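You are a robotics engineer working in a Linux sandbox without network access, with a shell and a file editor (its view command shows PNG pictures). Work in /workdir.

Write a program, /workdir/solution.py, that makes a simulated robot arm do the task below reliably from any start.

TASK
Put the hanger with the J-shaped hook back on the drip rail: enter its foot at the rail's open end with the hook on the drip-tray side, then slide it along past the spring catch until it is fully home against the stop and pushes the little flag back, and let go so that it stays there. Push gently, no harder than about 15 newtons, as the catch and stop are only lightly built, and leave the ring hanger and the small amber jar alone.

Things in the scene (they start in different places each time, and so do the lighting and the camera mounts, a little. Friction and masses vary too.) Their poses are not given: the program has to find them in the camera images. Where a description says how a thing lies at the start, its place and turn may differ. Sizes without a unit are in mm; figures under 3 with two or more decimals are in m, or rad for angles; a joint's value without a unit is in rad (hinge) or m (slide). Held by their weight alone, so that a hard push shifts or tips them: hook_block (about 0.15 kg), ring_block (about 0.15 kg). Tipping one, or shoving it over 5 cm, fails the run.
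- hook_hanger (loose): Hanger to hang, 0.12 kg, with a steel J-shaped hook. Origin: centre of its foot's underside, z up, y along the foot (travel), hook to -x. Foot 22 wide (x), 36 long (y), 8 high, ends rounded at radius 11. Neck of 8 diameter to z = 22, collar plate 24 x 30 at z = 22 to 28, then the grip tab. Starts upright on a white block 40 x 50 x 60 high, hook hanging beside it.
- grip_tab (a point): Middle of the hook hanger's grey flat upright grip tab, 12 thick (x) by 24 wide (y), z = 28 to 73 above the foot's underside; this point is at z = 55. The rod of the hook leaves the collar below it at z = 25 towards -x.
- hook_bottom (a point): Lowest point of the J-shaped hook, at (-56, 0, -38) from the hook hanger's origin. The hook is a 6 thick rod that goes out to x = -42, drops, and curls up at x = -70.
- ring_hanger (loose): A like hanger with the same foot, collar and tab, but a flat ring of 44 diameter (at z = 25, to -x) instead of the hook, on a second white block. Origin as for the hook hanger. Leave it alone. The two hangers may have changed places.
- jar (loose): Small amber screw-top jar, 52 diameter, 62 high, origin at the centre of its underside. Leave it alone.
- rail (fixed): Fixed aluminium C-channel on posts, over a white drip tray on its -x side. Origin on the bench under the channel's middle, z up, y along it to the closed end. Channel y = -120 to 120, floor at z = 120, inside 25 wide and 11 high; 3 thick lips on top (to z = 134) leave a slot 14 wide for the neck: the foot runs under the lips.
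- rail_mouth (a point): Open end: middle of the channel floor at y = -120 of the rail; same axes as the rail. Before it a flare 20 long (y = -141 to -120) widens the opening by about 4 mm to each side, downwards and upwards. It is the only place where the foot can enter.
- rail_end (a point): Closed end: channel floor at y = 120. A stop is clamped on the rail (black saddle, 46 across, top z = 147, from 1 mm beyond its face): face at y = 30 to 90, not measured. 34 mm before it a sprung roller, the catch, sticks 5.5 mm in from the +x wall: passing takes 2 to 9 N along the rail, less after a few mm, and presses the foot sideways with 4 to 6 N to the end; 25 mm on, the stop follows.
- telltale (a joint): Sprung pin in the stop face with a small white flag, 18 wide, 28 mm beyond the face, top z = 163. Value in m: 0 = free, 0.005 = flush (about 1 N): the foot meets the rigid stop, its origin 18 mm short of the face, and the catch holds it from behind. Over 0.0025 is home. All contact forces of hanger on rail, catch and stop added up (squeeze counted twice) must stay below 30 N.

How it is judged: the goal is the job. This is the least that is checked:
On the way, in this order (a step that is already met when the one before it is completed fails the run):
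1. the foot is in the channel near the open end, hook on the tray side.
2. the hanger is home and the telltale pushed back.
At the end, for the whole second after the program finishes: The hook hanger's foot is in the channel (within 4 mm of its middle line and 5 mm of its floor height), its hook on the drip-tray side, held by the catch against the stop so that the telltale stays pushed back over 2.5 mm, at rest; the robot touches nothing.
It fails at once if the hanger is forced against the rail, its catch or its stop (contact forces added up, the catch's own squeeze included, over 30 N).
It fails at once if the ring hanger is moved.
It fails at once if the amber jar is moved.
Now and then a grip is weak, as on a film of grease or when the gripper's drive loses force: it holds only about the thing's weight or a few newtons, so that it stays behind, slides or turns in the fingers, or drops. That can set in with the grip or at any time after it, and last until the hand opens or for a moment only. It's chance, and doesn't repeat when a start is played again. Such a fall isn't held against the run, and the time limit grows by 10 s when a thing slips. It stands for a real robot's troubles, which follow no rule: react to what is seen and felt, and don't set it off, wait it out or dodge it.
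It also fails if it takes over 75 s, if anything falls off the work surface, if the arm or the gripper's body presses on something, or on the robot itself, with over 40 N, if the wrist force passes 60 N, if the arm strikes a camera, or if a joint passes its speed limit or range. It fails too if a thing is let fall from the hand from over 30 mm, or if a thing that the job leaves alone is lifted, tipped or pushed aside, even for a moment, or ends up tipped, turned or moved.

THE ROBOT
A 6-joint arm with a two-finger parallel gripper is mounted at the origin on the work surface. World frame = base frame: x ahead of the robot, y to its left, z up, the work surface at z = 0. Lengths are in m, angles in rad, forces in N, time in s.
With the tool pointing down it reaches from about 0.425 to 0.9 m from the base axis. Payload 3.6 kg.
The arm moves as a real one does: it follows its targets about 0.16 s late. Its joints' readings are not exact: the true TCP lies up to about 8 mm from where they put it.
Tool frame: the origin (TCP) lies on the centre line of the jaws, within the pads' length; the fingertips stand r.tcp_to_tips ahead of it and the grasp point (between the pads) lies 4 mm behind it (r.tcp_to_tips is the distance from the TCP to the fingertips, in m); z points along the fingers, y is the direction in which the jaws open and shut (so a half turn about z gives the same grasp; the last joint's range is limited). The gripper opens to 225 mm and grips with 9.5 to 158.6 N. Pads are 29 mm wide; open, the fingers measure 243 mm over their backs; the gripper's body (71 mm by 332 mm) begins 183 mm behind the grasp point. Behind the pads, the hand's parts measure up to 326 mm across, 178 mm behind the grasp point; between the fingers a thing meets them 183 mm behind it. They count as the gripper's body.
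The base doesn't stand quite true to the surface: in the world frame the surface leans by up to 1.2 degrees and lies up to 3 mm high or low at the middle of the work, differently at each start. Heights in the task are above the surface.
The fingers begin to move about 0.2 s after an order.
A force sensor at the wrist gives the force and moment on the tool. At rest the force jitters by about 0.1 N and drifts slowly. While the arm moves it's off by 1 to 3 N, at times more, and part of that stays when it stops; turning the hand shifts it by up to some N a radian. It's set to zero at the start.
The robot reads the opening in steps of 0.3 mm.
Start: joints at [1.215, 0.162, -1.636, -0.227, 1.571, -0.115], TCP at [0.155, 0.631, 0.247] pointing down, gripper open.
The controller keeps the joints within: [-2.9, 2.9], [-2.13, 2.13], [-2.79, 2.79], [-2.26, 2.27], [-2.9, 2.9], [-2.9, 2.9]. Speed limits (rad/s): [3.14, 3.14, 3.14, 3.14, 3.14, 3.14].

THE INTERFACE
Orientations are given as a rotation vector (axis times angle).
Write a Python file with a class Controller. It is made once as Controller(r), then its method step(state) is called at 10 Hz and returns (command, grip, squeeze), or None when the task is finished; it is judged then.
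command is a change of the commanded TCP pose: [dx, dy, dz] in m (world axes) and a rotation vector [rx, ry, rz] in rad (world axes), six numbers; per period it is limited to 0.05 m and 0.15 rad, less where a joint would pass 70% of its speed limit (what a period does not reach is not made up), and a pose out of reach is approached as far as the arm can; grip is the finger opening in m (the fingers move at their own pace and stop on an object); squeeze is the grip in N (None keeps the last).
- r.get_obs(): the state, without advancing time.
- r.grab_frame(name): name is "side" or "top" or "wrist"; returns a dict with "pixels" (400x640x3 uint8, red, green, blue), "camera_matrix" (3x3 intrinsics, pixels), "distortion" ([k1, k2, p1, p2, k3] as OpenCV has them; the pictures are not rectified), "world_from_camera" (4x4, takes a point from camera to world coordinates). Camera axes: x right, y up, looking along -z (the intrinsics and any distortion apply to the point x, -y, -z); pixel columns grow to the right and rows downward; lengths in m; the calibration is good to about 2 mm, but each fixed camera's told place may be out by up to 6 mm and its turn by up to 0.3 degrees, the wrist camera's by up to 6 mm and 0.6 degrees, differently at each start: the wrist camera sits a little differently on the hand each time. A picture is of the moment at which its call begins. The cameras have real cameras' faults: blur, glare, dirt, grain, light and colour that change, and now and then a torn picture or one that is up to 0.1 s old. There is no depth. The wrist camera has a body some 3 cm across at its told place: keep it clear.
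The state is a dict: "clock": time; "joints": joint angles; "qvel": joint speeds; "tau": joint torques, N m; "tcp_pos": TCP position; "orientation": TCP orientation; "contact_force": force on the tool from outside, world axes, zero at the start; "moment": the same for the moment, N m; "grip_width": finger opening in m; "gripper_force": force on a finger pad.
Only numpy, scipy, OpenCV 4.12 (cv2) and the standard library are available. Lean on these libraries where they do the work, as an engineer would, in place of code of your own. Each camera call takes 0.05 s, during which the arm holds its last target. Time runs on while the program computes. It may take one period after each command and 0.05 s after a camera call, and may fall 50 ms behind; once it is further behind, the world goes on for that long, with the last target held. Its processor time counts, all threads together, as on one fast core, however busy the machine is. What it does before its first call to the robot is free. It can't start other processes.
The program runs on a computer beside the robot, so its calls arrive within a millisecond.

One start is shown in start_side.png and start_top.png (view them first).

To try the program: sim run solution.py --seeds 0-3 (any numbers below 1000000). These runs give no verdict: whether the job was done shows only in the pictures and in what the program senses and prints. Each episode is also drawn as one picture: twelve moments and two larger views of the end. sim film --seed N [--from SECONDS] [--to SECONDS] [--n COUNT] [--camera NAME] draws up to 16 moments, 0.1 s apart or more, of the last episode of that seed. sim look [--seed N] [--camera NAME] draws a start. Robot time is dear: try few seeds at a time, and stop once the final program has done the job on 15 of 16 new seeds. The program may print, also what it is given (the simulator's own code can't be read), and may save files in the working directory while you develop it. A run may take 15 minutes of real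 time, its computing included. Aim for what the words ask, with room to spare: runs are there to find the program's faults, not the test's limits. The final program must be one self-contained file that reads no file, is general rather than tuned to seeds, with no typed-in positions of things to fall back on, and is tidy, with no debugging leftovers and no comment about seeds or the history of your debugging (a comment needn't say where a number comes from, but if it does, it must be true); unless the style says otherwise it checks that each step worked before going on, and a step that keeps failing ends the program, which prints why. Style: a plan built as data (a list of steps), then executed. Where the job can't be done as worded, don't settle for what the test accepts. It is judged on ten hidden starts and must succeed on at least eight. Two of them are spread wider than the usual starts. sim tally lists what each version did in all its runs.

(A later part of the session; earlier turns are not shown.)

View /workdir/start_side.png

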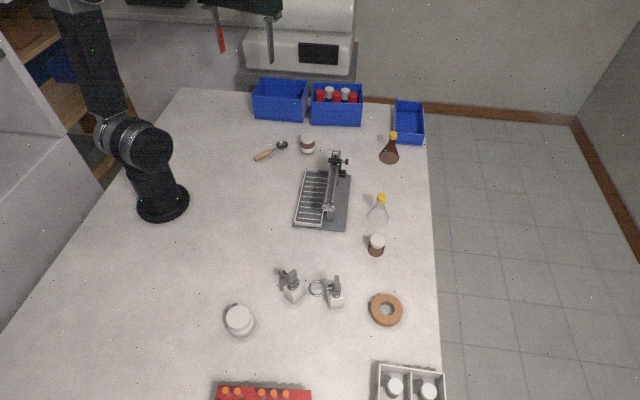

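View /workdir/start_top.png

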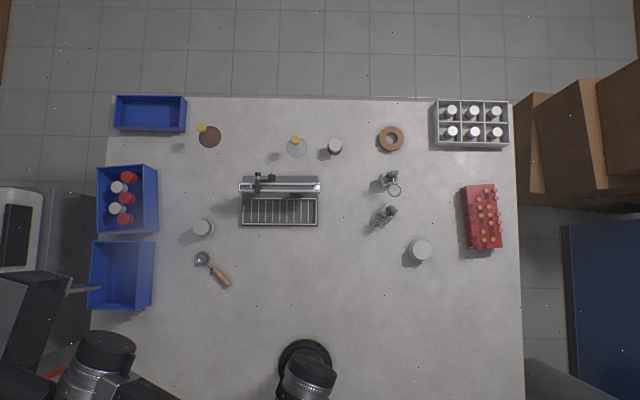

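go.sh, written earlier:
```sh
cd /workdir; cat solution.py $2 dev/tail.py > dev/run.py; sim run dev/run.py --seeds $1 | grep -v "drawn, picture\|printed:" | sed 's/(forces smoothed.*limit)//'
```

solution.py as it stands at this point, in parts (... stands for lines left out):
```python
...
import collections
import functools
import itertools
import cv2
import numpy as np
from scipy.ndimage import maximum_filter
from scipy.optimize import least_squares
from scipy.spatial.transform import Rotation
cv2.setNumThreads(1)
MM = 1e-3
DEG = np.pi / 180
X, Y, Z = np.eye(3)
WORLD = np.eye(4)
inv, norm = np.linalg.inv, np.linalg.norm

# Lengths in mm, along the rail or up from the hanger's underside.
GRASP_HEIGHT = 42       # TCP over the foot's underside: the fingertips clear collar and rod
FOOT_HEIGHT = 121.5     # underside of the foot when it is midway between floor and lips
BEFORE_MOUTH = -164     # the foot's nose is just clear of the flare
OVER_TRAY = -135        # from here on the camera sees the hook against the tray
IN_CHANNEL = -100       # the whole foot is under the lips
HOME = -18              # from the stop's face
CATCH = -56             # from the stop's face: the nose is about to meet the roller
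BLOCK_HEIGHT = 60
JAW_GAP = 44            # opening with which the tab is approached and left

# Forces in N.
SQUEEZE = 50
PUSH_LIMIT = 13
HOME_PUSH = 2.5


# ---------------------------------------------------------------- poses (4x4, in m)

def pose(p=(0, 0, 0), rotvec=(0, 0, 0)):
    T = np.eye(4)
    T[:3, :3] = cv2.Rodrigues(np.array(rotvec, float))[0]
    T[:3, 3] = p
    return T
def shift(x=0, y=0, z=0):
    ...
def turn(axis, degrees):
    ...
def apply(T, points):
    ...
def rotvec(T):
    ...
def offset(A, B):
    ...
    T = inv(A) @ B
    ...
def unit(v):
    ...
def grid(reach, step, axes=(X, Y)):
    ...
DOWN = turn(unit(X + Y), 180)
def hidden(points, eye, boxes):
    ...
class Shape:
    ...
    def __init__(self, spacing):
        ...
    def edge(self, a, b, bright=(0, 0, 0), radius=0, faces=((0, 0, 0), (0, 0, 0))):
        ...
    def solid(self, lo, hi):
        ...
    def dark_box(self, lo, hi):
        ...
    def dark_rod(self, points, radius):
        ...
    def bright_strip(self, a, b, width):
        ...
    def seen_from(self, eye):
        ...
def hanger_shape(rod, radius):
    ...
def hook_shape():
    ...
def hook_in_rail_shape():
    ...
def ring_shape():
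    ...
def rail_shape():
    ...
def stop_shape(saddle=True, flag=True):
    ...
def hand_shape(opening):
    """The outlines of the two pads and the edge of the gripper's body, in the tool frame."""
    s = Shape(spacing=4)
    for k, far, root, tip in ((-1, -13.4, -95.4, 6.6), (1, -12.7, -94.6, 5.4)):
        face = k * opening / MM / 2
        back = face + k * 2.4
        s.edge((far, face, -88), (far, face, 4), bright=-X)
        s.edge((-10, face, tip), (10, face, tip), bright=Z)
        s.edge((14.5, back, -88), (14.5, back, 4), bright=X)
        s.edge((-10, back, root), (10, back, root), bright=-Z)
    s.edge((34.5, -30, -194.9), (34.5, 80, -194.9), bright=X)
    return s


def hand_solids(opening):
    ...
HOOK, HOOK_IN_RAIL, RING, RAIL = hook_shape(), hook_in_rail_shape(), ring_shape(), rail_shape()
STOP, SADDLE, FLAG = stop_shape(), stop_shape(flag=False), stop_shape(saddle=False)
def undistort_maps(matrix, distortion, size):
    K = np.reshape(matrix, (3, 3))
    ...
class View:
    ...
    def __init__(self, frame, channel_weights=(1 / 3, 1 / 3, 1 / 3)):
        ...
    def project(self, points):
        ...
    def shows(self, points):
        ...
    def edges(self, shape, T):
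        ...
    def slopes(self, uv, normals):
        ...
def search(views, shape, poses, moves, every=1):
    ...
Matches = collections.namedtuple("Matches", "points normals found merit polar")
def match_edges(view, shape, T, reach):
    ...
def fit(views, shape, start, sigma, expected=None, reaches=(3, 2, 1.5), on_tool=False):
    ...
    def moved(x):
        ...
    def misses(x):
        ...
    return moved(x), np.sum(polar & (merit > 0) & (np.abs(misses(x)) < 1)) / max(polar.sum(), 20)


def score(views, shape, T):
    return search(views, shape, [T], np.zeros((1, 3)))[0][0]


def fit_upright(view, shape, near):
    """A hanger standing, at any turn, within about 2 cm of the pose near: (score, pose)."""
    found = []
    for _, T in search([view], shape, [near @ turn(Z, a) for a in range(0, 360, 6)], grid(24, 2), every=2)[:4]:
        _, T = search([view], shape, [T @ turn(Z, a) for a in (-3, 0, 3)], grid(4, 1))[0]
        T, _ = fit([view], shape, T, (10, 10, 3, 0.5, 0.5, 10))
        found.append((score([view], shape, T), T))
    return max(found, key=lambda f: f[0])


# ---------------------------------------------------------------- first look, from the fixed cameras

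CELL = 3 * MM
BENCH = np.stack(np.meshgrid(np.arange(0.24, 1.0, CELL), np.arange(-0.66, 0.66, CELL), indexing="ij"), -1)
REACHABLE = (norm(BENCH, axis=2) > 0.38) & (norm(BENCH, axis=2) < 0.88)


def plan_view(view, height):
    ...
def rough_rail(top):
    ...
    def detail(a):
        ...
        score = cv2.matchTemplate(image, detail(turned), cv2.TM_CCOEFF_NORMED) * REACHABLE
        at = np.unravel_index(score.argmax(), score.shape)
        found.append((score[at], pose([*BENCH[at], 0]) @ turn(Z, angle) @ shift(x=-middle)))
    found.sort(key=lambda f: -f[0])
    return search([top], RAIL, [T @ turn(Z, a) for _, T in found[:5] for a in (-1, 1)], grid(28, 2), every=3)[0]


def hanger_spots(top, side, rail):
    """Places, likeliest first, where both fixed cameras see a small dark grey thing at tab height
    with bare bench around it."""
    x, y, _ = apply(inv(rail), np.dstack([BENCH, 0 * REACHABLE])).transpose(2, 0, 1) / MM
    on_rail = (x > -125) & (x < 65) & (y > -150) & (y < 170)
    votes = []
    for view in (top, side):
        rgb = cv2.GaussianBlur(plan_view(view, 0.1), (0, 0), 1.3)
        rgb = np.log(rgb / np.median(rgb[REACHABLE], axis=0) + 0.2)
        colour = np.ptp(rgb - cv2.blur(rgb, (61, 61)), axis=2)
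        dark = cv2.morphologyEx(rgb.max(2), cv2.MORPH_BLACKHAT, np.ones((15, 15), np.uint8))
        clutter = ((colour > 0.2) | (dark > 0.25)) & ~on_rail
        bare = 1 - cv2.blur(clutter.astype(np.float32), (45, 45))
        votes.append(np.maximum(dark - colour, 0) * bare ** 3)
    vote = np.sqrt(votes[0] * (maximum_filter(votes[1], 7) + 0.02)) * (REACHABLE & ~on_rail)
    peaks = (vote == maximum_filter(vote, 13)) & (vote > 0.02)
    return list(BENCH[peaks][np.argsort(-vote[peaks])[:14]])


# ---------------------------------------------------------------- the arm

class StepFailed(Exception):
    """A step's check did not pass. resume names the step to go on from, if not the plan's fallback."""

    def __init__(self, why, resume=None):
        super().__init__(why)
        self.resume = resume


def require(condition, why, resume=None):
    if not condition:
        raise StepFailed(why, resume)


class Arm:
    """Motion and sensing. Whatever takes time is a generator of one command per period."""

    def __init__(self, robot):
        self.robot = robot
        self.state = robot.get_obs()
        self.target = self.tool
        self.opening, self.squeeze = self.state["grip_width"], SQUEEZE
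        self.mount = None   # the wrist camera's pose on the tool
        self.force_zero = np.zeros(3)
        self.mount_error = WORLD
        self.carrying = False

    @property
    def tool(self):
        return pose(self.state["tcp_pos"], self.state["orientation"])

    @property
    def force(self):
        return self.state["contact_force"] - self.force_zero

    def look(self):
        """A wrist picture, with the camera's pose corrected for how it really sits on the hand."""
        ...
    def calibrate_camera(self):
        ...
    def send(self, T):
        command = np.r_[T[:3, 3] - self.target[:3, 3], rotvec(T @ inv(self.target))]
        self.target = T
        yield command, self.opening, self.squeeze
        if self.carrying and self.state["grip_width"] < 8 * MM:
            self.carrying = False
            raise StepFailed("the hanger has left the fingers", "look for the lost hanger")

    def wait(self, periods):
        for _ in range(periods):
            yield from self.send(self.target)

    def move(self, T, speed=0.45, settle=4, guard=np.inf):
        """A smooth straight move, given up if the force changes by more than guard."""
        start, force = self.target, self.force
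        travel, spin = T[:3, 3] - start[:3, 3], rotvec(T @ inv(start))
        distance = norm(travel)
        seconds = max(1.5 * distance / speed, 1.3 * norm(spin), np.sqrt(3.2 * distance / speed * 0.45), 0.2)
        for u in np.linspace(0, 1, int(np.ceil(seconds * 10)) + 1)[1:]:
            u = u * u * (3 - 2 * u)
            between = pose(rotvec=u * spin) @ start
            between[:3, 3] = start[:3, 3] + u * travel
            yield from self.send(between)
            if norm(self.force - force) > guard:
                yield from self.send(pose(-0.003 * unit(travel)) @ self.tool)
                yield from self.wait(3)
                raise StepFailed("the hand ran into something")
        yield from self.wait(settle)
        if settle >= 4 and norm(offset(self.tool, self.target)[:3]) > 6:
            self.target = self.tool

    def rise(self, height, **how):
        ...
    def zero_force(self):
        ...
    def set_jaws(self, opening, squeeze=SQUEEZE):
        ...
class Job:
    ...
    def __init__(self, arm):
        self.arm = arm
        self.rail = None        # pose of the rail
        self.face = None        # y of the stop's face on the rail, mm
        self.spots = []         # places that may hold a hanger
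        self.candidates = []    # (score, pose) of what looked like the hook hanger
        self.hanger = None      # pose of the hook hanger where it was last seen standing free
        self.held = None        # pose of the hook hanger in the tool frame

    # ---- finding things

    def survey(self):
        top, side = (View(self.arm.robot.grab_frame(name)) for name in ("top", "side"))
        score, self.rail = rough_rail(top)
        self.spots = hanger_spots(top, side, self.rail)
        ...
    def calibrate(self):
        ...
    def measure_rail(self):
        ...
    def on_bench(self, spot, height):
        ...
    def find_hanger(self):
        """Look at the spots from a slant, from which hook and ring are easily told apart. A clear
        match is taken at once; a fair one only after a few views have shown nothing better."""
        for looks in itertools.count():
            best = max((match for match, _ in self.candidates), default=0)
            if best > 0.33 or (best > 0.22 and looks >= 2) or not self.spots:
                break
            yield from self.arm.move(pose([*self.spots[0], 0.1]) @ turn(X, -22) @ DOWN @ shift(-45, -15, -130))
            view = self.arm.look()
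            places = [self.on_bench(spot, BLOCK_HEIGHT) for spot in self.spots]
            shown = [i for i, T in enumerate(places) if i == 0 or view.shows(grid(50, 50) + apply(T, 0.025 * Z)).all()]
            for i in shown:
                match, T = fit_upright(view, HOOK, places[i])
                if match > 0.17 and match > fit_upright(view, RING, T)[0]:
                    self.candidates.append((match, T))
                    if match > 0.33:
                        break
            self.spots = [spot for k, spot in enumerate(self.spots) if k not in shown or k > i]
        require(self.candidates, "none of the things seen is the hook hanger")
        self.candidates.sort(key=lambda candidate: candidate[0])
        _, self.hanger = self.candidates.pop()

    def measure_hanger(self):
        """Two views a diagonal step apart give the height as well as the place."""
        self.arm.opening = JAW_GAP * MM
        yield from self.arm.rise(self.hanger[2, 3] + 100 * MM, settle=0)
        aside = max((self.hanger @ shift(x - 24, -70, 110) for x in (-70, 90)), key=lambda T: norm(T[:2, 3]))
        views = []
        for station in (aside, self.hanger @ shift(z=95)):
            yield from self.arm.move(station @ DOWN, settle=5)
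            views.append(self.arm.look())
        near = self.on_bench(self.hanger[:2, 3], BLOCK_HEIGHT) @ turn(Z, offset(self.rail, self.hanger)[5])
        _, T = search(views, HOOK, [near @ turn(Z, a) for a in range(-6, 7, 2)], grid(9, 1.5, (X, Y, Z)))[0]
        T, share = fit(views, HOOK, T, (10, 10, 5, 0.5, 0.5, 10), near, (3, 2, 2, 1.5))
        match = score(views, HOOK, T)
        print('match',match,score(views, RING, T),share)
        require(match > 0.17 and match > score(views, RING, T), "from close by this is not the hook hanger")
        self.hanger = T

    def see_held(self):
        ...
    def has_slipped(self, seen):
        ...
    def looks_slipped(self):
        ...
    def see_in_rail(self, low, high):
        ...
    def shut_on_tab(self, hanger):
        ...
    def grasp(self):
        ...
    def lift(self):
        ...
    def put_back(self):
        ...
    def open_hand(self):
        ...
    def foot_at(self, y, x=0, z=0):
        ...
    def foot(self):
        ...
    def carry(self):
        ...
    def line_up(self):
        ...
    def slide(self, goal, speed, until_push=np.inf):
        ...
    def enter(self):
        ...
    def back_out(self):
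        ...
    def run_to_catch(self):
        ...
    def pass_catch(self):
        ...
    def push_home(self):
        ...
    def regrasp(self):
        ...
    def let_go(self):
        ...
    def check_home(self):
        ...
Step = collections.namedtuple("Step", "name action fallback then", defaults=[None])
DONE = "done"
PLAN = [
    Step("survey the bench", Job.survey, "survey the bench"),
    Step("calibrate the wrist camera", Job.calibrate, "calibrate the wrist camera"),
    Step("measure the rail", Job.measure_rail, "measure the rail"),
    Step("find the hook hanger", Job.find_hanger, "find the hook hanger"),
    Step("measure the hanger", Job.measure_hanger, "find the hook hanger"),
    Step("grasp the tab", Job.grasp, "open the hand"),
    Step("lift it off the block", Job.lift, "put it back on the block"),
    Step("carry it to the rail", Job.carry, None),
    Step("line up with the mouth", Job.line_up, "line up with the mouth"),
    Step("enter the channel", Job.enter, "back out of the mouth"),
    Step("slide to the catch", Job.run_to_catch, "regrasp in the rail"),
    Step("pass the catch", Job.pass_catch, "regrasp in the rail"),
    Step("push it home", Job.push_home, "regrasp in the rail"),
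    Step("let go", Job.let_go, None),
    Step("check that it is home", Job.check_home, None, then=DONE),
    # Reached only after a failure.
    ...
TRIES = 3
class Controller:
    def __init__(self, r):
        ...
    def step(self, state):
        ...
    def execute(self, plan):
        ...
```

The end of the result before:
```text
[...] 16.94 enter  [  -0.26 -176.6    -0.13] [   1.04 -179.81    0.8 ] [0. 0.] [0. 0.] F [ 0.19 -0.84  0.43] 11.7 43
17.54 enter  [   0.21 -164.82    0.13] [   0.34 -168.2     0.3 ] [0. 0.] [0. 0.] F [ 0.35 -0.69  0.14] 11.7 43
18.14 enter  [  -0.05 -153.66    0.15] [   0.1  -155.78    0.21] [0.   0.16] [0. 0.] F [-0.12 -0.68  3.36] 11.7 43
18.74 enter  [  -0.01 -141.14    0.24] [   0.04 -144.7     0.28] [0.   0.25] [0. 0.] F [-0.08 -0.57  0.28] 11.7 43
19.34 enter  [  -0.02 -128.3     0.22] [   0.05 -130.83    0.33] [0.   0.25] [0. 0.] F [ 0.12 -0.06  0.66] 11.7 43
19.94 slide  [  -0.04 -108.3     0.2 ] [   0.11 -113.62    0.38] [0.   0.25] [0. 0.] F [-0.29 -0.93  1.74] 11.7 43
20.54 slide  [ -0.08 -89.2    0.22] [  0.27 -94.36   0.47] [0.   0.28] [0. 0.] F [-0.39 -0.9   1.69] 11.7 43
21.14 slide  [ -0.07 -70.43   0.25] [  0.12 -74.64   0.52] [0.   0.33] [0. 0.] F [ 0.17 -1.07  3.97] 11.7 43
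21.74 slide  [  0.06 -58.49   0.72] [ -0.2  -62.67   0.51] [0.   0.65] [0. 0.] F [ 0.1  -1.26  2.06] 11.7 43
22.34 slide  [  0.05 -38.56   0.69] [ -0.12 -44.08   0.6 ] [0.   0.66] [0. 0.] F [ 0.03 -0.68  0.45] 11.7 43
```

```bash
cd /workdir; cp solution.py dev/sol_v1.py; python3 - <<'E'
s=open('solution.py').read()
def rep(a,b):
    global s
    assert s.count(a)>=1,a
    s=s.replace(a,b)
def between(a,b,new):
    global s
    i=s.index(a);j=s.index(b,i) if b else len(s);s=s[:i]+new+s[j:]
between("# Lengths in mm, along","# ---------------------------------------------------------------- poses",'''# Lengths in mm.
GRASP_HEIGHT = 42       # TCP over the foot's underside: the fingertips clear collar and rod
JAW_GAP = 44            # opening with which the tab is approached and left
BLOCK_HEIGHT = 60
FLOOR = 120             # of the channel
FOOT_HEIGHT = 122       # underside of the foot as it travels between floor and lips
BEFORE_MOUTH = -164     # y of the foot on the rail when its nose is just clear of the flare,
OVER_TRAY = -135        # when the camera starts to see the hook against the tray,
IN_CHANNEL = -108       # and when it can stand in the channel by itself
CATCH = -56             # y of the foot from the stop's face when it is about to meet the roller,
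PAST_RAMP = -38         # when the roller has been pushed aside,
HOME = -18              # and when it is home

# Forces in N.
SQUEEZE = 50
PUSH_LIMIT = 13
HOME_PUSH = 2.5         # on top of the drag, tells that the stop is reached
TOUCH = 2.3             # tells a touch on the channel's floor, lips or walls
CATCH_FORCE = 6


''')
between("def hanger_spots","# ---------------------------------------------------------------- the arm",'''def dark_things(view, height, ignore):
    """A map over BENCH, high where the picture shows a small dark grey thing with bare bench around it."""
    rgb = cv2.GaussianBlur(plan_view(view, height), (0, 0), 1.3)
    rgb = np.log(rgb / np.median(rgb[REACHABLE & ~ignore], axis=0) + 0.2)
    colour = np.ptp(rgb - cv2.blur(rgb, (61, 61)), axis=2)
    dark = cv2.morphologyEx(rgb.max(2), cv2.MORPH_BLACKHAT, np.ones((15, 15), np.uint8))
    clutter = ((colour > 0.2) | (dark > 0.25)) & ~ignore
    return np.maximum(dark - colour, 0) * (1 - cv2.blur(clutter.astype(np.float32), (45, 45))) ** 3 * ~ignore


def under_rail(rail):
    x, y, _ = apply(inv(rail), np.dstack([BENCH, 0 * REACHABLE])).transpose(2, 0, 1) / MM
    return (x > -125) & (x < 65) & (y > -150) & (y < 170)


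def peaks_of(vote, count):
    peaks = (vote == maximum_filter(vote, 13)) & (vote > 0.02) & REACHABLE
    return list(BENCH[peaks][np.argsort(-vote[peaks])[:count]])


def hanger_spots(top, side, rail):
    """Places, likeliest first, where both fixed cameras see something like a hanger's tab."""
    ignore = under_rail(rail)
    from_side = maximum_filter(dark_things(side, 0.1, ignore), 7)
    return peaks_of(np.sqrt(dark_things(top, 0.1, ignore) * (from_side + 0.02)), 14)


''')
between("def fit_upright","# ---------------------------------------------------------------- first look",'''def fit_resting(view, shape, near, rest=WORLD, tilt=0.5):
    """A hanger within about 2 cm of the level pose near, at any turn, resting as rest says (by
    default upright) to within tilt degrees: (score, pose)."""
    found = []
    poses = [near @ turn(Z, a) @ rest for a in range(0, 360, 6)]
    for _, T in search([view], shape, poses, grid(24, 2), every=2)[:4]:
        _, T = search([view], shape, [T @ inv(rest) @ turn(Z, a) @ rest for a in (-3, 0, 3)], grid(4, 1))[0]
        up = np.abs(rest[2, :3]) > 0.7
        T, _ = fit([view], shape, T, np.r_[np.where(up, 3, 10), np.where(up, 10, tilt)])
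        found.append((score([view], shape, T), T))
    return max(found, key=lambda f: f[0])


def lying(side):
    """A hanger fallen on its +y (side = 1) or -y side, about the place under the middle of its tab."""
    return shift(z=14.5) @ turn(X, -95 * side) @ turn(Z, -7 * side) @ shift(z=-45)


''')
rep("fit_upright","fit_resting")
between("class StepFailed","class Arm",'''class StepFailed(Exception):
    """A step's check did not pass."""


class Dropped(StepFailed):
    """The fingers have shut on nothing."""


def require(condition, why):
    if not condition:
        raise StepFailed(why)


def bearing(T):
    """Direction of the arm's plane, which passes 75 mm beside the base axis, when the tool is at T."""
    return np.arctan2(T[1, 3], T[0, 3]) - np.arcsin(min(0.075 / norm(T[:2, 3]), 1))


def wrist_turn(T):
    """The last joint's angle, near enough, for a tool pose that points down."""
    return (bearing(T) - np.arctan2(T[1, 0], T[0, 0]) + np.pi) % (2 * np.pi) - np.pi


def within_wrist_range(T):
    """A tool pose with the camera on its left or far side, turned back as far as the last joint needs."""
    angle = (wrist_turn(T) + 1.5 * np.pi) % (2 * np.pi) - 1.5 * np.pi
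    return T @ pose(rotvec=Z * max(-2.8 - angle, 0))


''')
rep('''raise StepFailed("the hanger has left the fingers", "look for the lost hanger")''','''raise Dropped("the hanger has left the fingers")''')
between("    def move(self","    def rise(",'''    def feel(self, T, speed, guard):
        """A smooth straight move that stops if the force changes by more than guard; returns whether it did."""
        start, force = self.target, self.force
        travel, spin = T[:3, 3] - start[:3, 3], rotvec(T @ inv(start))
        seconds = max(1.5 * norm(travel) / speed, 1.2 * np.sqrt(norm(travel) / speed), 1.3 * norm(spin), 0.2)
        for u in np.r_[np.linspace(0, 1, int(np.ceil(seconds * 10)) + 1)[1:], [1] * (2 if guard < np.inf else 0)]:
            u = u * u * (3 - 2 * u)
            between = pose(rotvec=u * spin) @ start
            between[:3, 3] = start[:3, 3] + u * travel
            yield from self.send(between)
            if norm(self.force - force) > guard:
                yield from self.send(pose(-MM * unit(travel)) @ self.tool)
                yield from self.wait(3)
                return True
        return False

    def move(self, T, speed=0.45, settle=4, guard=np.inf):
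        touched = yield from self.feel(T, speed, guard)
        require(not touched, "the hand ran into something")
        yield from self.wait(settle)
        if settle >= 4 and norm(offset(self.tool, self.target)[:3]) > 6:  # out of reach
            self.target = self.tool

''')
between("    def measure_hanger",None,'''    def close_views(self, stations):
        self.arm.opening = JAW_GAP * MM
        views = []
        for station in stations:
            yield from self.arm.move(station, settle=5)
            views.append(self.arm.look())
        return views

    def measure_hanger(self):
        """Two views a diagonal step apart give the height as well as the place."""
        yield from self.arm.rise(self.hanger[2, 3] + 100 * MM, speed=0.25, settle=0)
        aside = max((self.hanger @ shift(x, -70, 110) for x in (-94, 66)), key=lambda T: norm(T[:2, 3]))
        views = yield from self.close_views(within_wrist_range(T @ DOWN) for T in (aside, self.hanger @ shift(z=95)))
        near = self.on_bench(self.hanger[:2, 3], BLOCK_HEIGHT) @ turn(Z, offset(self.rail, self.hanger)[5])
        _, T = search(views, HOOK, [near @ turn(Z, a) for a in range(-6, 7, 2)], grid(9, 1.5, (X, Y, Z)))[0]
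        T, _ = fit(views, HOOK, T, (10, 10, 5, 0.5, 0.5, 10), near, (3, 2, 2, 1.5))
        require(score(views, HOOK, T) > max(0.2, score(views, RING, T)), "from close by this is not the hook hanger")
        self.hanger = T

    def see_held(self):
        """Where the hanger is in the fingers: (pose on the tool, score). It is centred by the jaws,
        but can have slid down or along them and turned about their axis."""
        view = self.arm.look()
        T, share = fit([view], HOOK, self.held, (0.05, 3, 1.5, 2, 0.05, 0.05), on_tool=True)
        best = T, score([view], HOOK, view.tool @ T)
        if share < 0.7:
            was = view.tool @ self.held
            poses = [was @ shift(z=50 - drop) @ turn(X, a) @ shift(z=-50)
                     for drop in range(0, 36, 7) for a in range(-12, 13, 4)]
            for _, T in search([view], HOOK, poses, grid(12, 1, [was[:3, 1]]))[:2]:
                T, _ = fit([view], HOOK, inv(view.tool) @ T, (0.05, 3, 6, 3, 0.05, 0.05),
                           reaches=(3, 2, 2, 1.5), on_tool=True)
                match = score([view], HOOK, view.tool @ T)
                if match > best[1] + 0.05:
                    best = T, match
        return best

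    def has_slipped(self, seen):
        _, along, up, tilt, _, _ = np.abs(offset(self.held, seen))
        return along > 2 or up > 3 or tilt > 2.5

    def follow_slip(self):
        """If two pictures agree that the hanger has moved in the fingers, note its new pose and return True."""
        for _ in range(2):
            seen, match = self.see_held()
            if match < 0.12 or not self.has_slipped(seen):
                return False
        self.held = seen
        return True

    def lags_in_rail(self):
        """Whether the hanger looks left behind in the fingers, as the rail would make it slip."""
        view = self.arm.look()
        was = view.tool @ self.held
        as_held, _ = search([view], HOOK_IN_RAIL, [was], grid(1.5, 0.5, [was[:3, 1]]))[0]
        lagging = [was @ shift(y=-12) @ turn(X, a) for a in (0, -3, -6)]
        return as_held + 0.07 < search([view], HOOK_IN_RAIL, lagging, grid(9, 1, [was[:3, 1]]))[0][0]

    # ---- from the block to the rail

    def shut_on_tab(self):
        yield from self.arm.set_jaws(0)
        require(abs(self.arm.state["grip_width"] / MM - 12) < 2, "the fingers did not shut on the tab")
        self.arm.carrying = True

    def grip_upright(self, hanger):
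        """Shut on a hanger standing at that pose; the jaws centre it and turn it square to them."""
        yield from self.shut_on_tab()
        _, along, up = offset(hanger, self.arm.tool)[:3]
        self.held = inv(shift(0, along, up) @ DOWN)

    def grasp(self):
        grip = within_wrist_range(self.hanger @ shift(z=GRASP_HEIGHT) @ DOWN)
        yield from self.arm.move(grip @ shift(z=-40), settle=0)
        yield from self.arm.move(grip, speed=0.1, guard=4, settle=2)
        yield from self.grip_upright(self.hanger)
        seen, match = self.see_held()
        if match > 0.12:
            self.held = seen
        self.hanger = self.arm.tool @ self.held

    def lift(self):
        yield from self.arm.move(self.hanger @ shift(z=15) @ inv(self.held), speed=0.1, settle=3)
        require(not self.follow_slip(), "the hanger slid in the fingers")

    def foot_at(self, y, x=0, z=0):
        """The tool pose that holds the foot on the channel's middle line at y, or (x, z) off it."""
        return self.rail @ shift(x, y, FOOT_HEIGHT + z) @ inv(self.held)

    def foot(self):
        """Where the foot is now: mm across, along, and above the channel's middle line."""
        return offset(self.rail @ shift(z=FOOT_HEIGHT), self.arm.tool @ self.held)[:3]

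    def carry(self):
        """High enough for the hook to pass over the other hanger, then straight down before the mouth."""
        over = self.foot_at(BEFORE_MOUTH - 3, z=70)
        yield from self.arm.rise(over[2, 3], speed=0.25, settle=0)
        yield from self.arm.move(over, speed=0.3, settle=2)
        if self.follow_slip():
            print("The hanger has slipped in the fingers; allowing for it.")
            yield from self.arm.move(self.foot_at(BEFORE_MOUTH - 3, z=70), speed=0.1, settle=0)
        yield from self.arm.move(self.foot_at(BEFORE_MOUTH - 3, z=10), speed=0.15, guard=5, settle=2)

    def line_up(self):
        """Measure the rail again from where the hanger now is, so that the arm's own errors cancel."""
        views = [self.arm.look() for _ in range(2)]
        T, share = fit(views, RAIL, self.rail, (3, 3, 1, 0.1, 0.2, 0.2))
        require(share > 0.5, "the rail's mouth cannot be made out")
        self.rail = T
        if self.follow_slip():
            print("The hanger has slipped in the fingers; allowing for it.")
        yield from self.arm.move(self.foot_at(BEFORE_MOUTH), speed=0.1, guard=5, settle=0)
        yield from self.arm.zero_force()
        self.line, self.bias, self.along, self.slips = np.zeros(3), np.zeros(3), BEFORE_MOUTH, 0

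    # ---- along the rail

    def slide(self, goal, speed, until_push=np.inf):
        """Move the foot along the rail to y = goal at up to speed (mm per period). Returns whether
        a push of until_push stopped it on the way.

        A joint that reverses sticks for a while and takes the foot off its line, so the advance
        waits while the foot is astray. In contact the arm does not close that error by itself,
        so a bias is built up on the command. A touch on the channel moves the line itself."""
        arm, across = self.arm, np.array([1, 0, 1])
        for _ in range(120):
            force, foot = arm.force @ self.rail[:3, :3], self.foot()
            if -force[1] > until_push:
                return True
            if self.along >= goal:
                return False
            require(norm(force) < PUSH_LIMIT, "the foot is stuck")
            catch = CATCH_FORCE if foot[1] > self.face + CATCH - 3 - self.doubt else 0
            rubbing = across * (force - np.clip(force, (-TOUCH - catch, 0, -TOUCH), (TOUCH, 0, TOUCH)))
            self.line = np.where(rubbing > 0, np.maximum(self.line, foot + 0.9), self.line)
            self.line = np.where(rubbing < 0, np.minimum(self.line, foot - 0.9), self.line)
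            astray = across * (foot - self.line)
            if norm(force) > 3.5:
                self.bias = np.clip(self.bias - 0.3 * (astray - np.clip(astray, -0.25, 0.25)), -7, 7)
            else:
                self.bias = 0.6 * self.bias
            leeway = 1.3 + 0.15 * max(0, -138 - foot[1])  # wider while the nose is in the flare
            pace = np.clip(min(1.6 * (1 - norm(astray) / leeway), 1 - norm(rubbing) / 4), 0.05, 1)
            self.along = min(goal, self.along + speed * pace)
            x, _, z = self.line + self.bias - 0.3 * astray
            yield from arm.send(self.foot_at(self.along, x, z))
            if foot[1] < OVER_TRAY:
                require(not self.follow_slip(), "the hanger slid in the fingers")
            else:
                self.slips = self.slips + 1 if self.lags_in_rail() else 0
                require(self.slips < 2, "the hanger slid in the fingers")
        raise StepFailed("the foot does not get on")

    def enter(self):
        yield from self.slide(IN_CHANNEL, 3.5)

    def run_to_catch(self):
        yield from self.slide(self.face + CATCH - self.doubt, 5)

    def pass_catch(self):
        """If the hanger's place in the fingers is in doubt, the stop may come early: go slowly."""
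        yield from self.slide(self.face + PAST_RAMP, 1.5)
        yield from self.slide(self.face + HOME - 2, 0.5 if self.doubt else 1.5, until_push=6)

    def push_home(self):
        yield from self.arm.wait(1)
        drag = np.clip(-self.arm.force @ self.rail[:3, 1], 1, 3.5)
        stopped = yield from self.slide(self.face + HOME + 5 + self.doubt, 0.25, until_push=drag + HOME_PUSH)
        require(stopped, "the stop was not felt")
        yield from self.arm.wait(1)

    def let_go(self):
        yield from self.arm.set_jaws(JAW_GAP)
        yield from self.arm.rise(self.arm.target[2, 3] + 50 * MM, speed=0.2, settle=0)
        yield from self.arm.move(self.rail @ shift(0, self.face - 60, 225) @ DOWN, speed=0.2)

    def check_home(self):
        yield from self.arm.wait(1)
        views = [self.arm.look() for _ in range(2)]
        rail, _ = fit(views, RAIL, self.rail, (3, 3, 1, 0.1, 0.2, 0.2))
        stop, _ = fit(views, SADDLE, rail @ shift(y=self.face), (0.3, 0.3, 0.3, 0.01, 0.01, 0.01))
        _, flag = search(views, FLAG, [stop @ shift(y=2.5)], grid(5, 0.25, [stop[:3, 1]]))[0]
        pushed = offset(stop, flag)[1]
        require(pushed > 3.2, f"the flag stands only {pushed:.1f} mm back")
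        print(f"The hanger is home: the flag stands {pushed:.1f} mm back.")

    # ---- after trouble

    def withdraw(self):
        """Let go of whatever is held and draw back along the fingers; the hanger is to be found afresh."""
        yield from self.arm.set_jaws(JAW_GAP)
        yield from self.arm.move(self.arm.target @ shift(z=-55), speed=0.2, settle=0)
        yield from self.arm.rise(0.22, settle=0)
        self.spots, self.candidates = [self.hanger[:2, 3]], []

    def put_back(self):
        """Lower the hanger until it stands on its block."""
        yield from self.arm.feel(self.hanger @ shift(z=-1) @ inv(self.held), speed=0.02, guard=3)
        yield from self.withdraw()

    def back_out(self):
        retreat = (BEFORE_MOUTH - 3 - self.foot()[1]) * MM * self.rail[:3, 1]
        yield from self.arm.move(pose(retreat) @ self.arm.tool, speed=0.05)

    def regrasp(self):
        """In the channel the hanger stands by itself: let go, see where it is, and take it again."""
        arm, y = self.arm, min(self.along, self.face + HOME)
        behind = 22 if arm.carrying else 50
        yield from arm.set_jaws(JAW_GAP)
        views = [arm.look() for _ in range(2)]
        places = [self.rail @ shift(self.line[0] + x, y + dy, FLOOR) for x in (-1.5, 0) for dy in range(3, -behind, -5)]
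        _, T = search(views, HOOK_IN_RAIL, places, grid(2.5, 0.5, [self.rail[:3, 1]]))[0]
        standing = self.rail @ shift(self.line[0], min(offset(self.rail, T)[1], self.face + HOME), FLOOR)
        grip = standing @ shift(z=GRASP_HEIGHT) @ DOWN
        if self.foot()[2] > 30:
            yield from arm.move(grip @ shift(z=-45), speed=0.2, settle=0)
        yield from arm.move(grip, speed=0.1, guard=6, settle=2)
        yield from arm.zero_force()
        yield from self.grip_upright(standing)
        arm.force_zero = arm.force_zero - WEIGHT * Z
        _, self.along, on_floor = self.foot()
        self.line[2], self.bias, self.slips, self.doubt = on_floor + 1.2, np.zeros(3), 0, 6

    def look_for_fallen(self):
        """Look down on where the hanger was lost. It may still stand on its block."""
        arm, spot = self.arm, self.arm.lost_at
        require(spot is not None, "it has not been in the hand")
        arm.opening = 0.22
        yield from arm.rise(0.25, settle=0)
        yield from arm.move(pose([*(spot - (0.02, 0.04)), 0.27]) @ DOWN)
        view = arm.look()
        self.fallen = None
        self.spots, self.candidates = [self.hanger[:2, 3]], []
        require(fit_resting(view, HOOK, self.on_bench(self.spots[0], BLOCK_HEIGHT))[0] < 0.3, "it is still on its block")
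        on_bench = np.dstack([BENCH, 0 * REACHABLE]).reshape(-1, 3)
        ignore = under_rail(self.rail) | (norm(BENCH - spot, axis=2) > 0.25)
        ignore |= ~view.shows(on_bench).reshape(ignore.shape)
        found = []
        for place in peaks_of(dark_things(view, 0.015, ignore), 8):
            found += [(*fit_resting(view, HOOK, self.on_bench(place, 0), lying(side), tilt=4), side) for side in (1, -1)]
            if max(f[0] for f in found) > 0.33:
                break
        match, self.fallen, self.side = max(found, key=lambda f: f[0], default=(0, None, 0))
        print('fallen',match,self.side,[round(f[0],2) for f in found])
        require(match > 0.2, "no hanger lies flat on the open bench near where it was lost")

    def pick_up_fallen(self):
        """Take the tab from 30 degrees off the vertical, so that 60 degrees the other way stands it up."""
        arm = self.arm
        slant = shift(z=50) @ turn(X, 60 * self.side) @ DOWN @ shift(z=-8)
        grip = min((slant, slant @ turn(Z, 180)), key=lambda G: abs(wrist_turn(self.fallen @ G)))
        ready = self.fallen @ grip @ shift(z=-50)
        high = pose((0.2 - ready[2, 3]) * Z) @ ready
        views = yield from self.close_views([high @ shift(-40, 0, 0)])
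        yield from arm.move(ready, speed=0.25, guard=8, settle=3)
        views.append(arm.look())
        _, T = search(views, HOOK, [self.fallen], grid(9, 1.5, (X, Y, Z)))[0]
        T, _ = fit(views, HOOK, T, (10, 10, 10, 4, 4, 4), reaches=(4, 3, 2, 2, 1.5))
        print('close',score(views, HOOK, T),offset(self.fallen,T),offset(self.rail,T@shift(z=45))[2],(inv(self.rail)@T)[2,:3])
        require(score(views, HOOK, T) > 0.2, "the fallen hanger cannot be made out from close by")
        yield from arm.move(T @ grip @ shift(z=-25), speed=0.1, guard=5, settle=0)
        yield from arm.feel(T @ grip, speed=0.04, guard=3)
        yield from self.shut_on_tab()
        _, along, up = offset(T, arm.tool)[:3]
        self.held = inv(shift(0, along - grip[1, 3] / MM, up - grip[2, 3] / MM) @ grip)

    def stand_up(self):
        """Turn the hanger upright high above everything and hold it just over its block."""
        arm = self.arm
        yield from arm.rise(0.26, speed=0.25, settle=0)
        over = self.hanger @ shift(z=150) @ inv(self.held)
        level = over @ self.held @ turn(X, -60 * self.side) @ inv(self.held)
        level[:3, 3] = over[:3, 3]
        yield from arm.move(level, speed=0.3, settle=0)
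        yield from arm.move(over, speed=0.3, settle=0)
        yield from arm.move(self.hanger @ shift(z=12) @ inv(self.held), speed=0.2, guard=8)
        touched = yield from arm.feel(self.hanger @ shift(z=-12) @ inv(self.held), speed=0.015, guard=2.5)
        require(touched, "the block was not felt under the foot")


# A step that works is followed by the next in the list, or by the one named in `then`. One that
# fails is followed by `fallback`, or by `if_dropped` if the hanger has left the fingers.
Step = collections.namedtuple("Step", "name action fallback if_dropped then", defaults=[None] * 3)
DONE = "done"
FIND = "find the hook hanger"
SEARCH = "look for the fallen hanger"
REGRASP = "regrasp in the rail"
WITHDRAW = "let go and withdraw"

PLAN = [
    Step("survey the bench", Job.survey, "survey the bench"),
    Step("calibrate the wrist camera", Job.calibrate, "calibrate the wrist camera"),
    Step("measure the rail", Job.measure_rail, "measure the rail"),
    Step(FIND, Job.find_hanger, SEARCH),
    Step("measure the hanger", Job.measure_hanger, FIND),
    Step("grasp the tab", Job.grasp, WITHDRAW),
    Step("lift it off the block", Job.lift, "put it back on the block", WITHDRAW),
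    Step("carry it to the rail", Job.carry, "carry it to the rail", SEARCH),
    Step("line up with the mouth", Job.line_up, "line up with the mouth", SEARCH),
    Step("enter the channel", Job.enter, "back out of the mouth", SEARCH),
    Step("slide to the catch", Job.run_to_catch, REGRASP, REGRASP),
    Step("pass the catch", Job.pass_catch, REGRASP, REGRASP),
    Step("push it home", Job.push_home, REGRASP, REGRASP),
    Step("let go", Job.let_go),
    Step("check that it is home", Job.check_home, REGRASP, then=DONE),
    # Reached only after a failure.
    Step("put it back on the block", Job.put_back, if_dropped=WITHDRAW, then=FIND),
    Step("back out of the mouth", Job.back_out, if_dropped=SEARCH, then="line up with the mouth"),
    Step(REGRASP, Job.regrasp, REGRASP, then="slide to the catch"),
    Step(SEARCH, Job.look_for_fallen, FIND),
    Step("pick it up from the bench", Job.pick_up_fallen, SEARCH),
    Step("stand it on its block", Job.stand_up, "stand it on its block", SEARCH),
    Step(WITHDRAW, Job.withdraw, then=FIND),
]
TRIES = 3


class Controller:
    def __init__(self, r):
        self.arm = Arm(r)
        self.job = Job(self.arm)
        self.commands = self.execute(PLAN)

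    def step(self, state):
        self.arm.state = state
        return next(self.commands, None)

    def execute(self, plan):
        names = [step.name for step in plan]
        failures = collections.Counter()
        name = names[0]
        while name != DONE:
            step = plan[names.index(name)]
            try:
                yield from step.action(self.job)
                name = step.then or names[names.index(name) + 1]
            except StepFailed as failure:
                print(f"{self.arm.state['clock']:.1f} s, {step.name}: {failure}.")
                failures[step.name] += 1
                name = step.if_dropped if isinstance(failure, Dropped) else step.fallback
                if name is None or failures[step.name] >= TRIES:
                    print(f"Giving up: cannot {step.name}.")
                    return
''')
rep("CATCH_FORCE = 6\n","CATCH_FORCE = 6\nWEIGHT = 1.2\n")
rep("            self.carrying = False\n            raise","            self.carrying, self.lost_at = False, self.state[\"tcp_pos\"][:2]\n            raise")
rep("        self.carrying = False\n\n    @property","        self.carrying = False\n        self.lost_at = None\n\n    @property")
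rep('''in the tool frame

    # ---- finding''','''in the tool frame
        self.fallen, self.side = None, 0    # its pose if it lies on the bench, and on which side
        self.along = BEFORE_MOUTH           # y on the rail to which the foot has been sent
        self.line = np.zeros(3)             # where the channel's middle has been felt to be
        self.bias = np.zeros(3)             # added to the command against the joints' friction
        self.slips = 0          # pictures in a row in which the hanger lagged
        self.doubt = 0          # mm by which the foot's place along the rail may be out

    # ---- finding''')
open('solution.py','w').write(s)
E
cat > dev/drop.py <<'E'
_carry=Job.carry
def carry(self):
    if not hasattr(self,'dropped'):
        self.dropped=1;a=self.arm
        over=self.foot_at(BEFORE_MOUTH-3,z=70)
        yield from a.rise(over[2,3],speed=.25,settle=0)
        u=.35+.65*(abs(self.rail[0,3])*1e4%1);T=a.target.copy();T[:3,3]=(1-u)*T[:3,3]+u*over[:3,3]
        yield from a.move(T,speed=.3,settle=0)
        a.carrying=False;a.opening=.016
        yield from a.wait(6)
        a.opening=0;a.carrying=True
        yield from a.wait(15)
    yield from _carry(self)
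PLAN=[s._replace(action=carry) if s.action is _carry else s for s in PLAN]
E
bash dev/go.sh 1-4 dev/drop.py | cut -c1-420
```

```text
seed 1: ran (32.68 s, 11.13 s of it while the program computed)
  peaks : {'wrist_N': 8.87, 'joint_speed': 0.4}
    15.8 s, carry it to the rail: the hanger has left the fingers.
    fallen 0.18499760031700135 -1 [np.float64(0.12), np.float64(0.18), np.float64(0.12), np.float64(0.15), np.float64(0.17), np.float64(0.16), np.float64(0.11), np.float64(0.16), np.float64(0.12), np.float64(0.15), np.float64(0.14), np.float64(0.17), np.float64(0.1), np.float64(0.13), np.float64(0.14), np.float64(0.16)]
    16.9 s, look for the fallen hanger: no hanger lies flat on the open bench near where it was lost.
    21.0 s, find the hook hanger: none of the things seen is the hook hanger.
    fallen 0.17226424603767537 1 [np.float64(0.13), np.float64(0.1), np.float64(0.12), np.float64(0.13), np.float64(0.17), np.float64(0.15), np.float64(0.11), np.float64(0.17), np.float64(0.12), np.float64(0.16), np.float64(0.11), np.float64(0.14), np.float64(0.11), np.float64(0.11), np.float64(0.15), np.float64(0.17)]
    22.5 s, look for the fallen hanger: no hanger lies flat on the open bench near where it was lost.
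    26.6 s, find the hook hanger: none of the things seen is the hook hanger.
    fallen 0.17621723751031929 -1 [np.float64(0.1), np.float64(0.1), np.float64(0.13), np.float64(0.14), np.float64(0.18), np.float64(0.15), np.float64(0.13), np.float64(0.17), np.float64(0.12), np.float64(0.16), np.float64(0.12), np.float64(0.15), np.float64(0.12), np.float64(0.12), np.float64(0.16), np.float64(0.18)]
    28.2 s, look for the fallen hanger: no hanger lies flat on the open bench near where it was lost.
    Giving up: cannot look for the fallen hanger.
    ID 81978 | max|F| None | survey@0.0 calibr@0.6 measur@3.0 find t@3.3 measur@7.2 grasp @10.0 lift i@12.2 carry @13.1 look f@15.8 find t@16.9 look f@21.0 find t@22.5 look f@26.6
seed 2: ran (29.81 s, 10.41 s of it while the program computed)
  peaks : {'wrist_N': 9.05, 'joint_speed': 0.31}
    13.5 s, carry it to the rail: the hanger has left the fingers.
    fallen 0.1707355367634591 -1 [np.float64(0.16), np.float64(0.16), np.float64(0.13), np.float64(0.16), np.float64(0.12), np.float64(0.13), np.float64(0.14), np.float64(0.15), np.float64(0.13), np.float64(0.13), np.float64(0.14), np.float64(0.14), np.float64(0.11), np.float64(0.09), np.float64(0.16), np.float64(0.17)]
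    14.6 s, look for the fallen hanger: no hanger lies flat on the open bench near where it was lost.
    18.6 s, find the hook hanger: none of the things seen is the hook hanger.
    fallen 0.15164625098184736 -1 [np.float64(0.14), np.float64(0.15), np.float64(0.14), np.float64(0.13), np.float64(0.13), np.float64(0.12), np.float64(0.14), np.float64(0.15), np.float64(0.13), np.float64(0.12), np.float64(0.14), np.float64(0.14), np.float64(0.14), np.float64(0.14), np.float64(0.12), np.float64(0.11)]
    19.9 s, look for the fallen hanger: no hanger lies flat on the open bench near where it was lost.
    23.8 s, find the hook hanger: none of the things seen is the hook hanger.
    fallen 0.16272530840515367 -1 [np.float64(0.16), np.float64(0.15), np.float64(0.13), np.float64(0.16), np.float64(0.13), np.float64(0.14), np.float64(0.13), np.float64(0.11), np.float64(0.13), np.float64(0.12), np.float64(0.15), np.float64(0.15), np.float64(0.14), np.float64(0.14), np.float64(0.13), np.float64(0.13)]
    25.2 s, look for the fallen hanger: no hanger lies flat on the open bench near where it was lost.
    Giving up: cannot look for the fallen hanger.
    ID 62644 | max|F| None | survey@0.0 calibr@0.6 measur@3.3 find t@3.5 measur@5.3 grasp @8.0 lift i@10.1 carry @11.0 look f@13.5 find t@14.6 look f@18.6 find t@19.9 look f@23.8
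seed 3: ran (60.08 s, 11.63 s of it while the program computed)
  peaks : {'wrist_N': 9.04, 'joint_speed': 0.4}
    19.2 s, carry it to the rail: the hanger has left the fingers.
    fallen 0.24889400690552535 -1 [np.float64(0.14), np.float64(0.11), np.float64(0.22), np.float64(0.23), np.float64(0.14), np.float64(0.16), np.float64(0.08), np.float64(0.07), np.float64(0.15), np.float64(0.17), np.float64(0.1), np.float64(0.25), np.float64(0.18), np.float64(0.2), np.float64(0.17), np.float64(0.14)]
    close 0.08370855695822416 [ -2.97 -10.81   1.4    4.89   1.83  -0.95] -1.4984389794593151 [ 0.04  0.97 -0.22]
    29.6 s, pick it up from the bench: the fallen hanger cannot be made out from close by.
    fallen 0.25340811401372776 -1 [np.float64(0.14), np.float64(0.12), np.float64(0.22), np.float64(0.24), np.float64(0.12), np.float64(0.14), np.float64(0.1), np.float64(0.09), np.float64(0.15), np.float64(0.21), np.float64(0.24), np.float64(0.23), np.float64(0.1), np.float64(0.25), np.float64(0.13), np.float64(0.08)]
    close 0.07756895761283125 [-2.84  3.07  1.11  2.13  1.7   4.75] 15.942274700783912 [ 0.13  0.98 -0.14]
    44.2 s, pick it up from the bench: the fallen hanger cannot be made out from close by.
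    fallen 0.2551799171231687 -1 [np.float64(0.14), np.float64(0.11), np.float64(0.22), np.float64(0.23), np.float64(0.15), np.float64(0.21), np.float64(0.12), np.float64(0.14), np.float64(0.1), np.float64(0.08), np.float64(0.23), np.float64(0.23), np.float64(0.1), np.float64(0.26), np.float64(0.14), np.float64(0.06)]
    close 0.11272764175776859 [-10.55 -10.91   7.48  -2.21  -1.73  -1.27] 3.457596558282292 [ 0.03  1.   -0.08]
    58.7 s, pick it up from the bench: the fallen hanger cannot be made out from close by.
    Giving up: cannot pick it up from the bench.
    ID 43403 | max|F| None | survey@0.0 calibr@0.6 measur@3.1 find t@3.3 measur@9.6 grasp @13.7 lift i@15.7 carry @16.6 look f@19.2 pick i@20.3 look f@29.6 pick i@35.0 look f@44.2 pick i@49.6
seed 4: ran (40.32 s, 3.17 s of it while the program computed)
  peaks : {'wrist_N': 52.51, 'joint_speed': 0.38}
    13.5 s, carry it to the rail: the hanger has left the fingers.
    fallen 0.37653698951664555 -1 [np.float64(0.14), np.float64(0.14), np.float64(0.27), np.float64(0.38)]
    20.4 s, pick it up from the bench: the hand ran into something.
    fallen 0.35279228679390384 -1 [np.float64(0.14), np.float64(0.16), np.float64(0.32), np.float64(0.35)]
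    29.6 s, pick it up from the bench: the hand ran into something.
    fallen 0.34531991013401264 -1 [np.float64(0.12), np.float64(0.16), np.float64(0.32), np.float64(0.35)]
    39.0 s, pick it up from the bench: the hand ran into something.
    Giving up: cannot pick it up from the bench.
    ID 72354 | max|F| None | survey@0.0 calibr@0.6 measur@3.5 find t@3.7 measur@5.2 grasp @8.3 lift i@10.4 carry @11.3 look f@13.5 pick i@15.1 look f@20.4 pick i@24.2 look f@29.6 pick i@33.4
4 run
```

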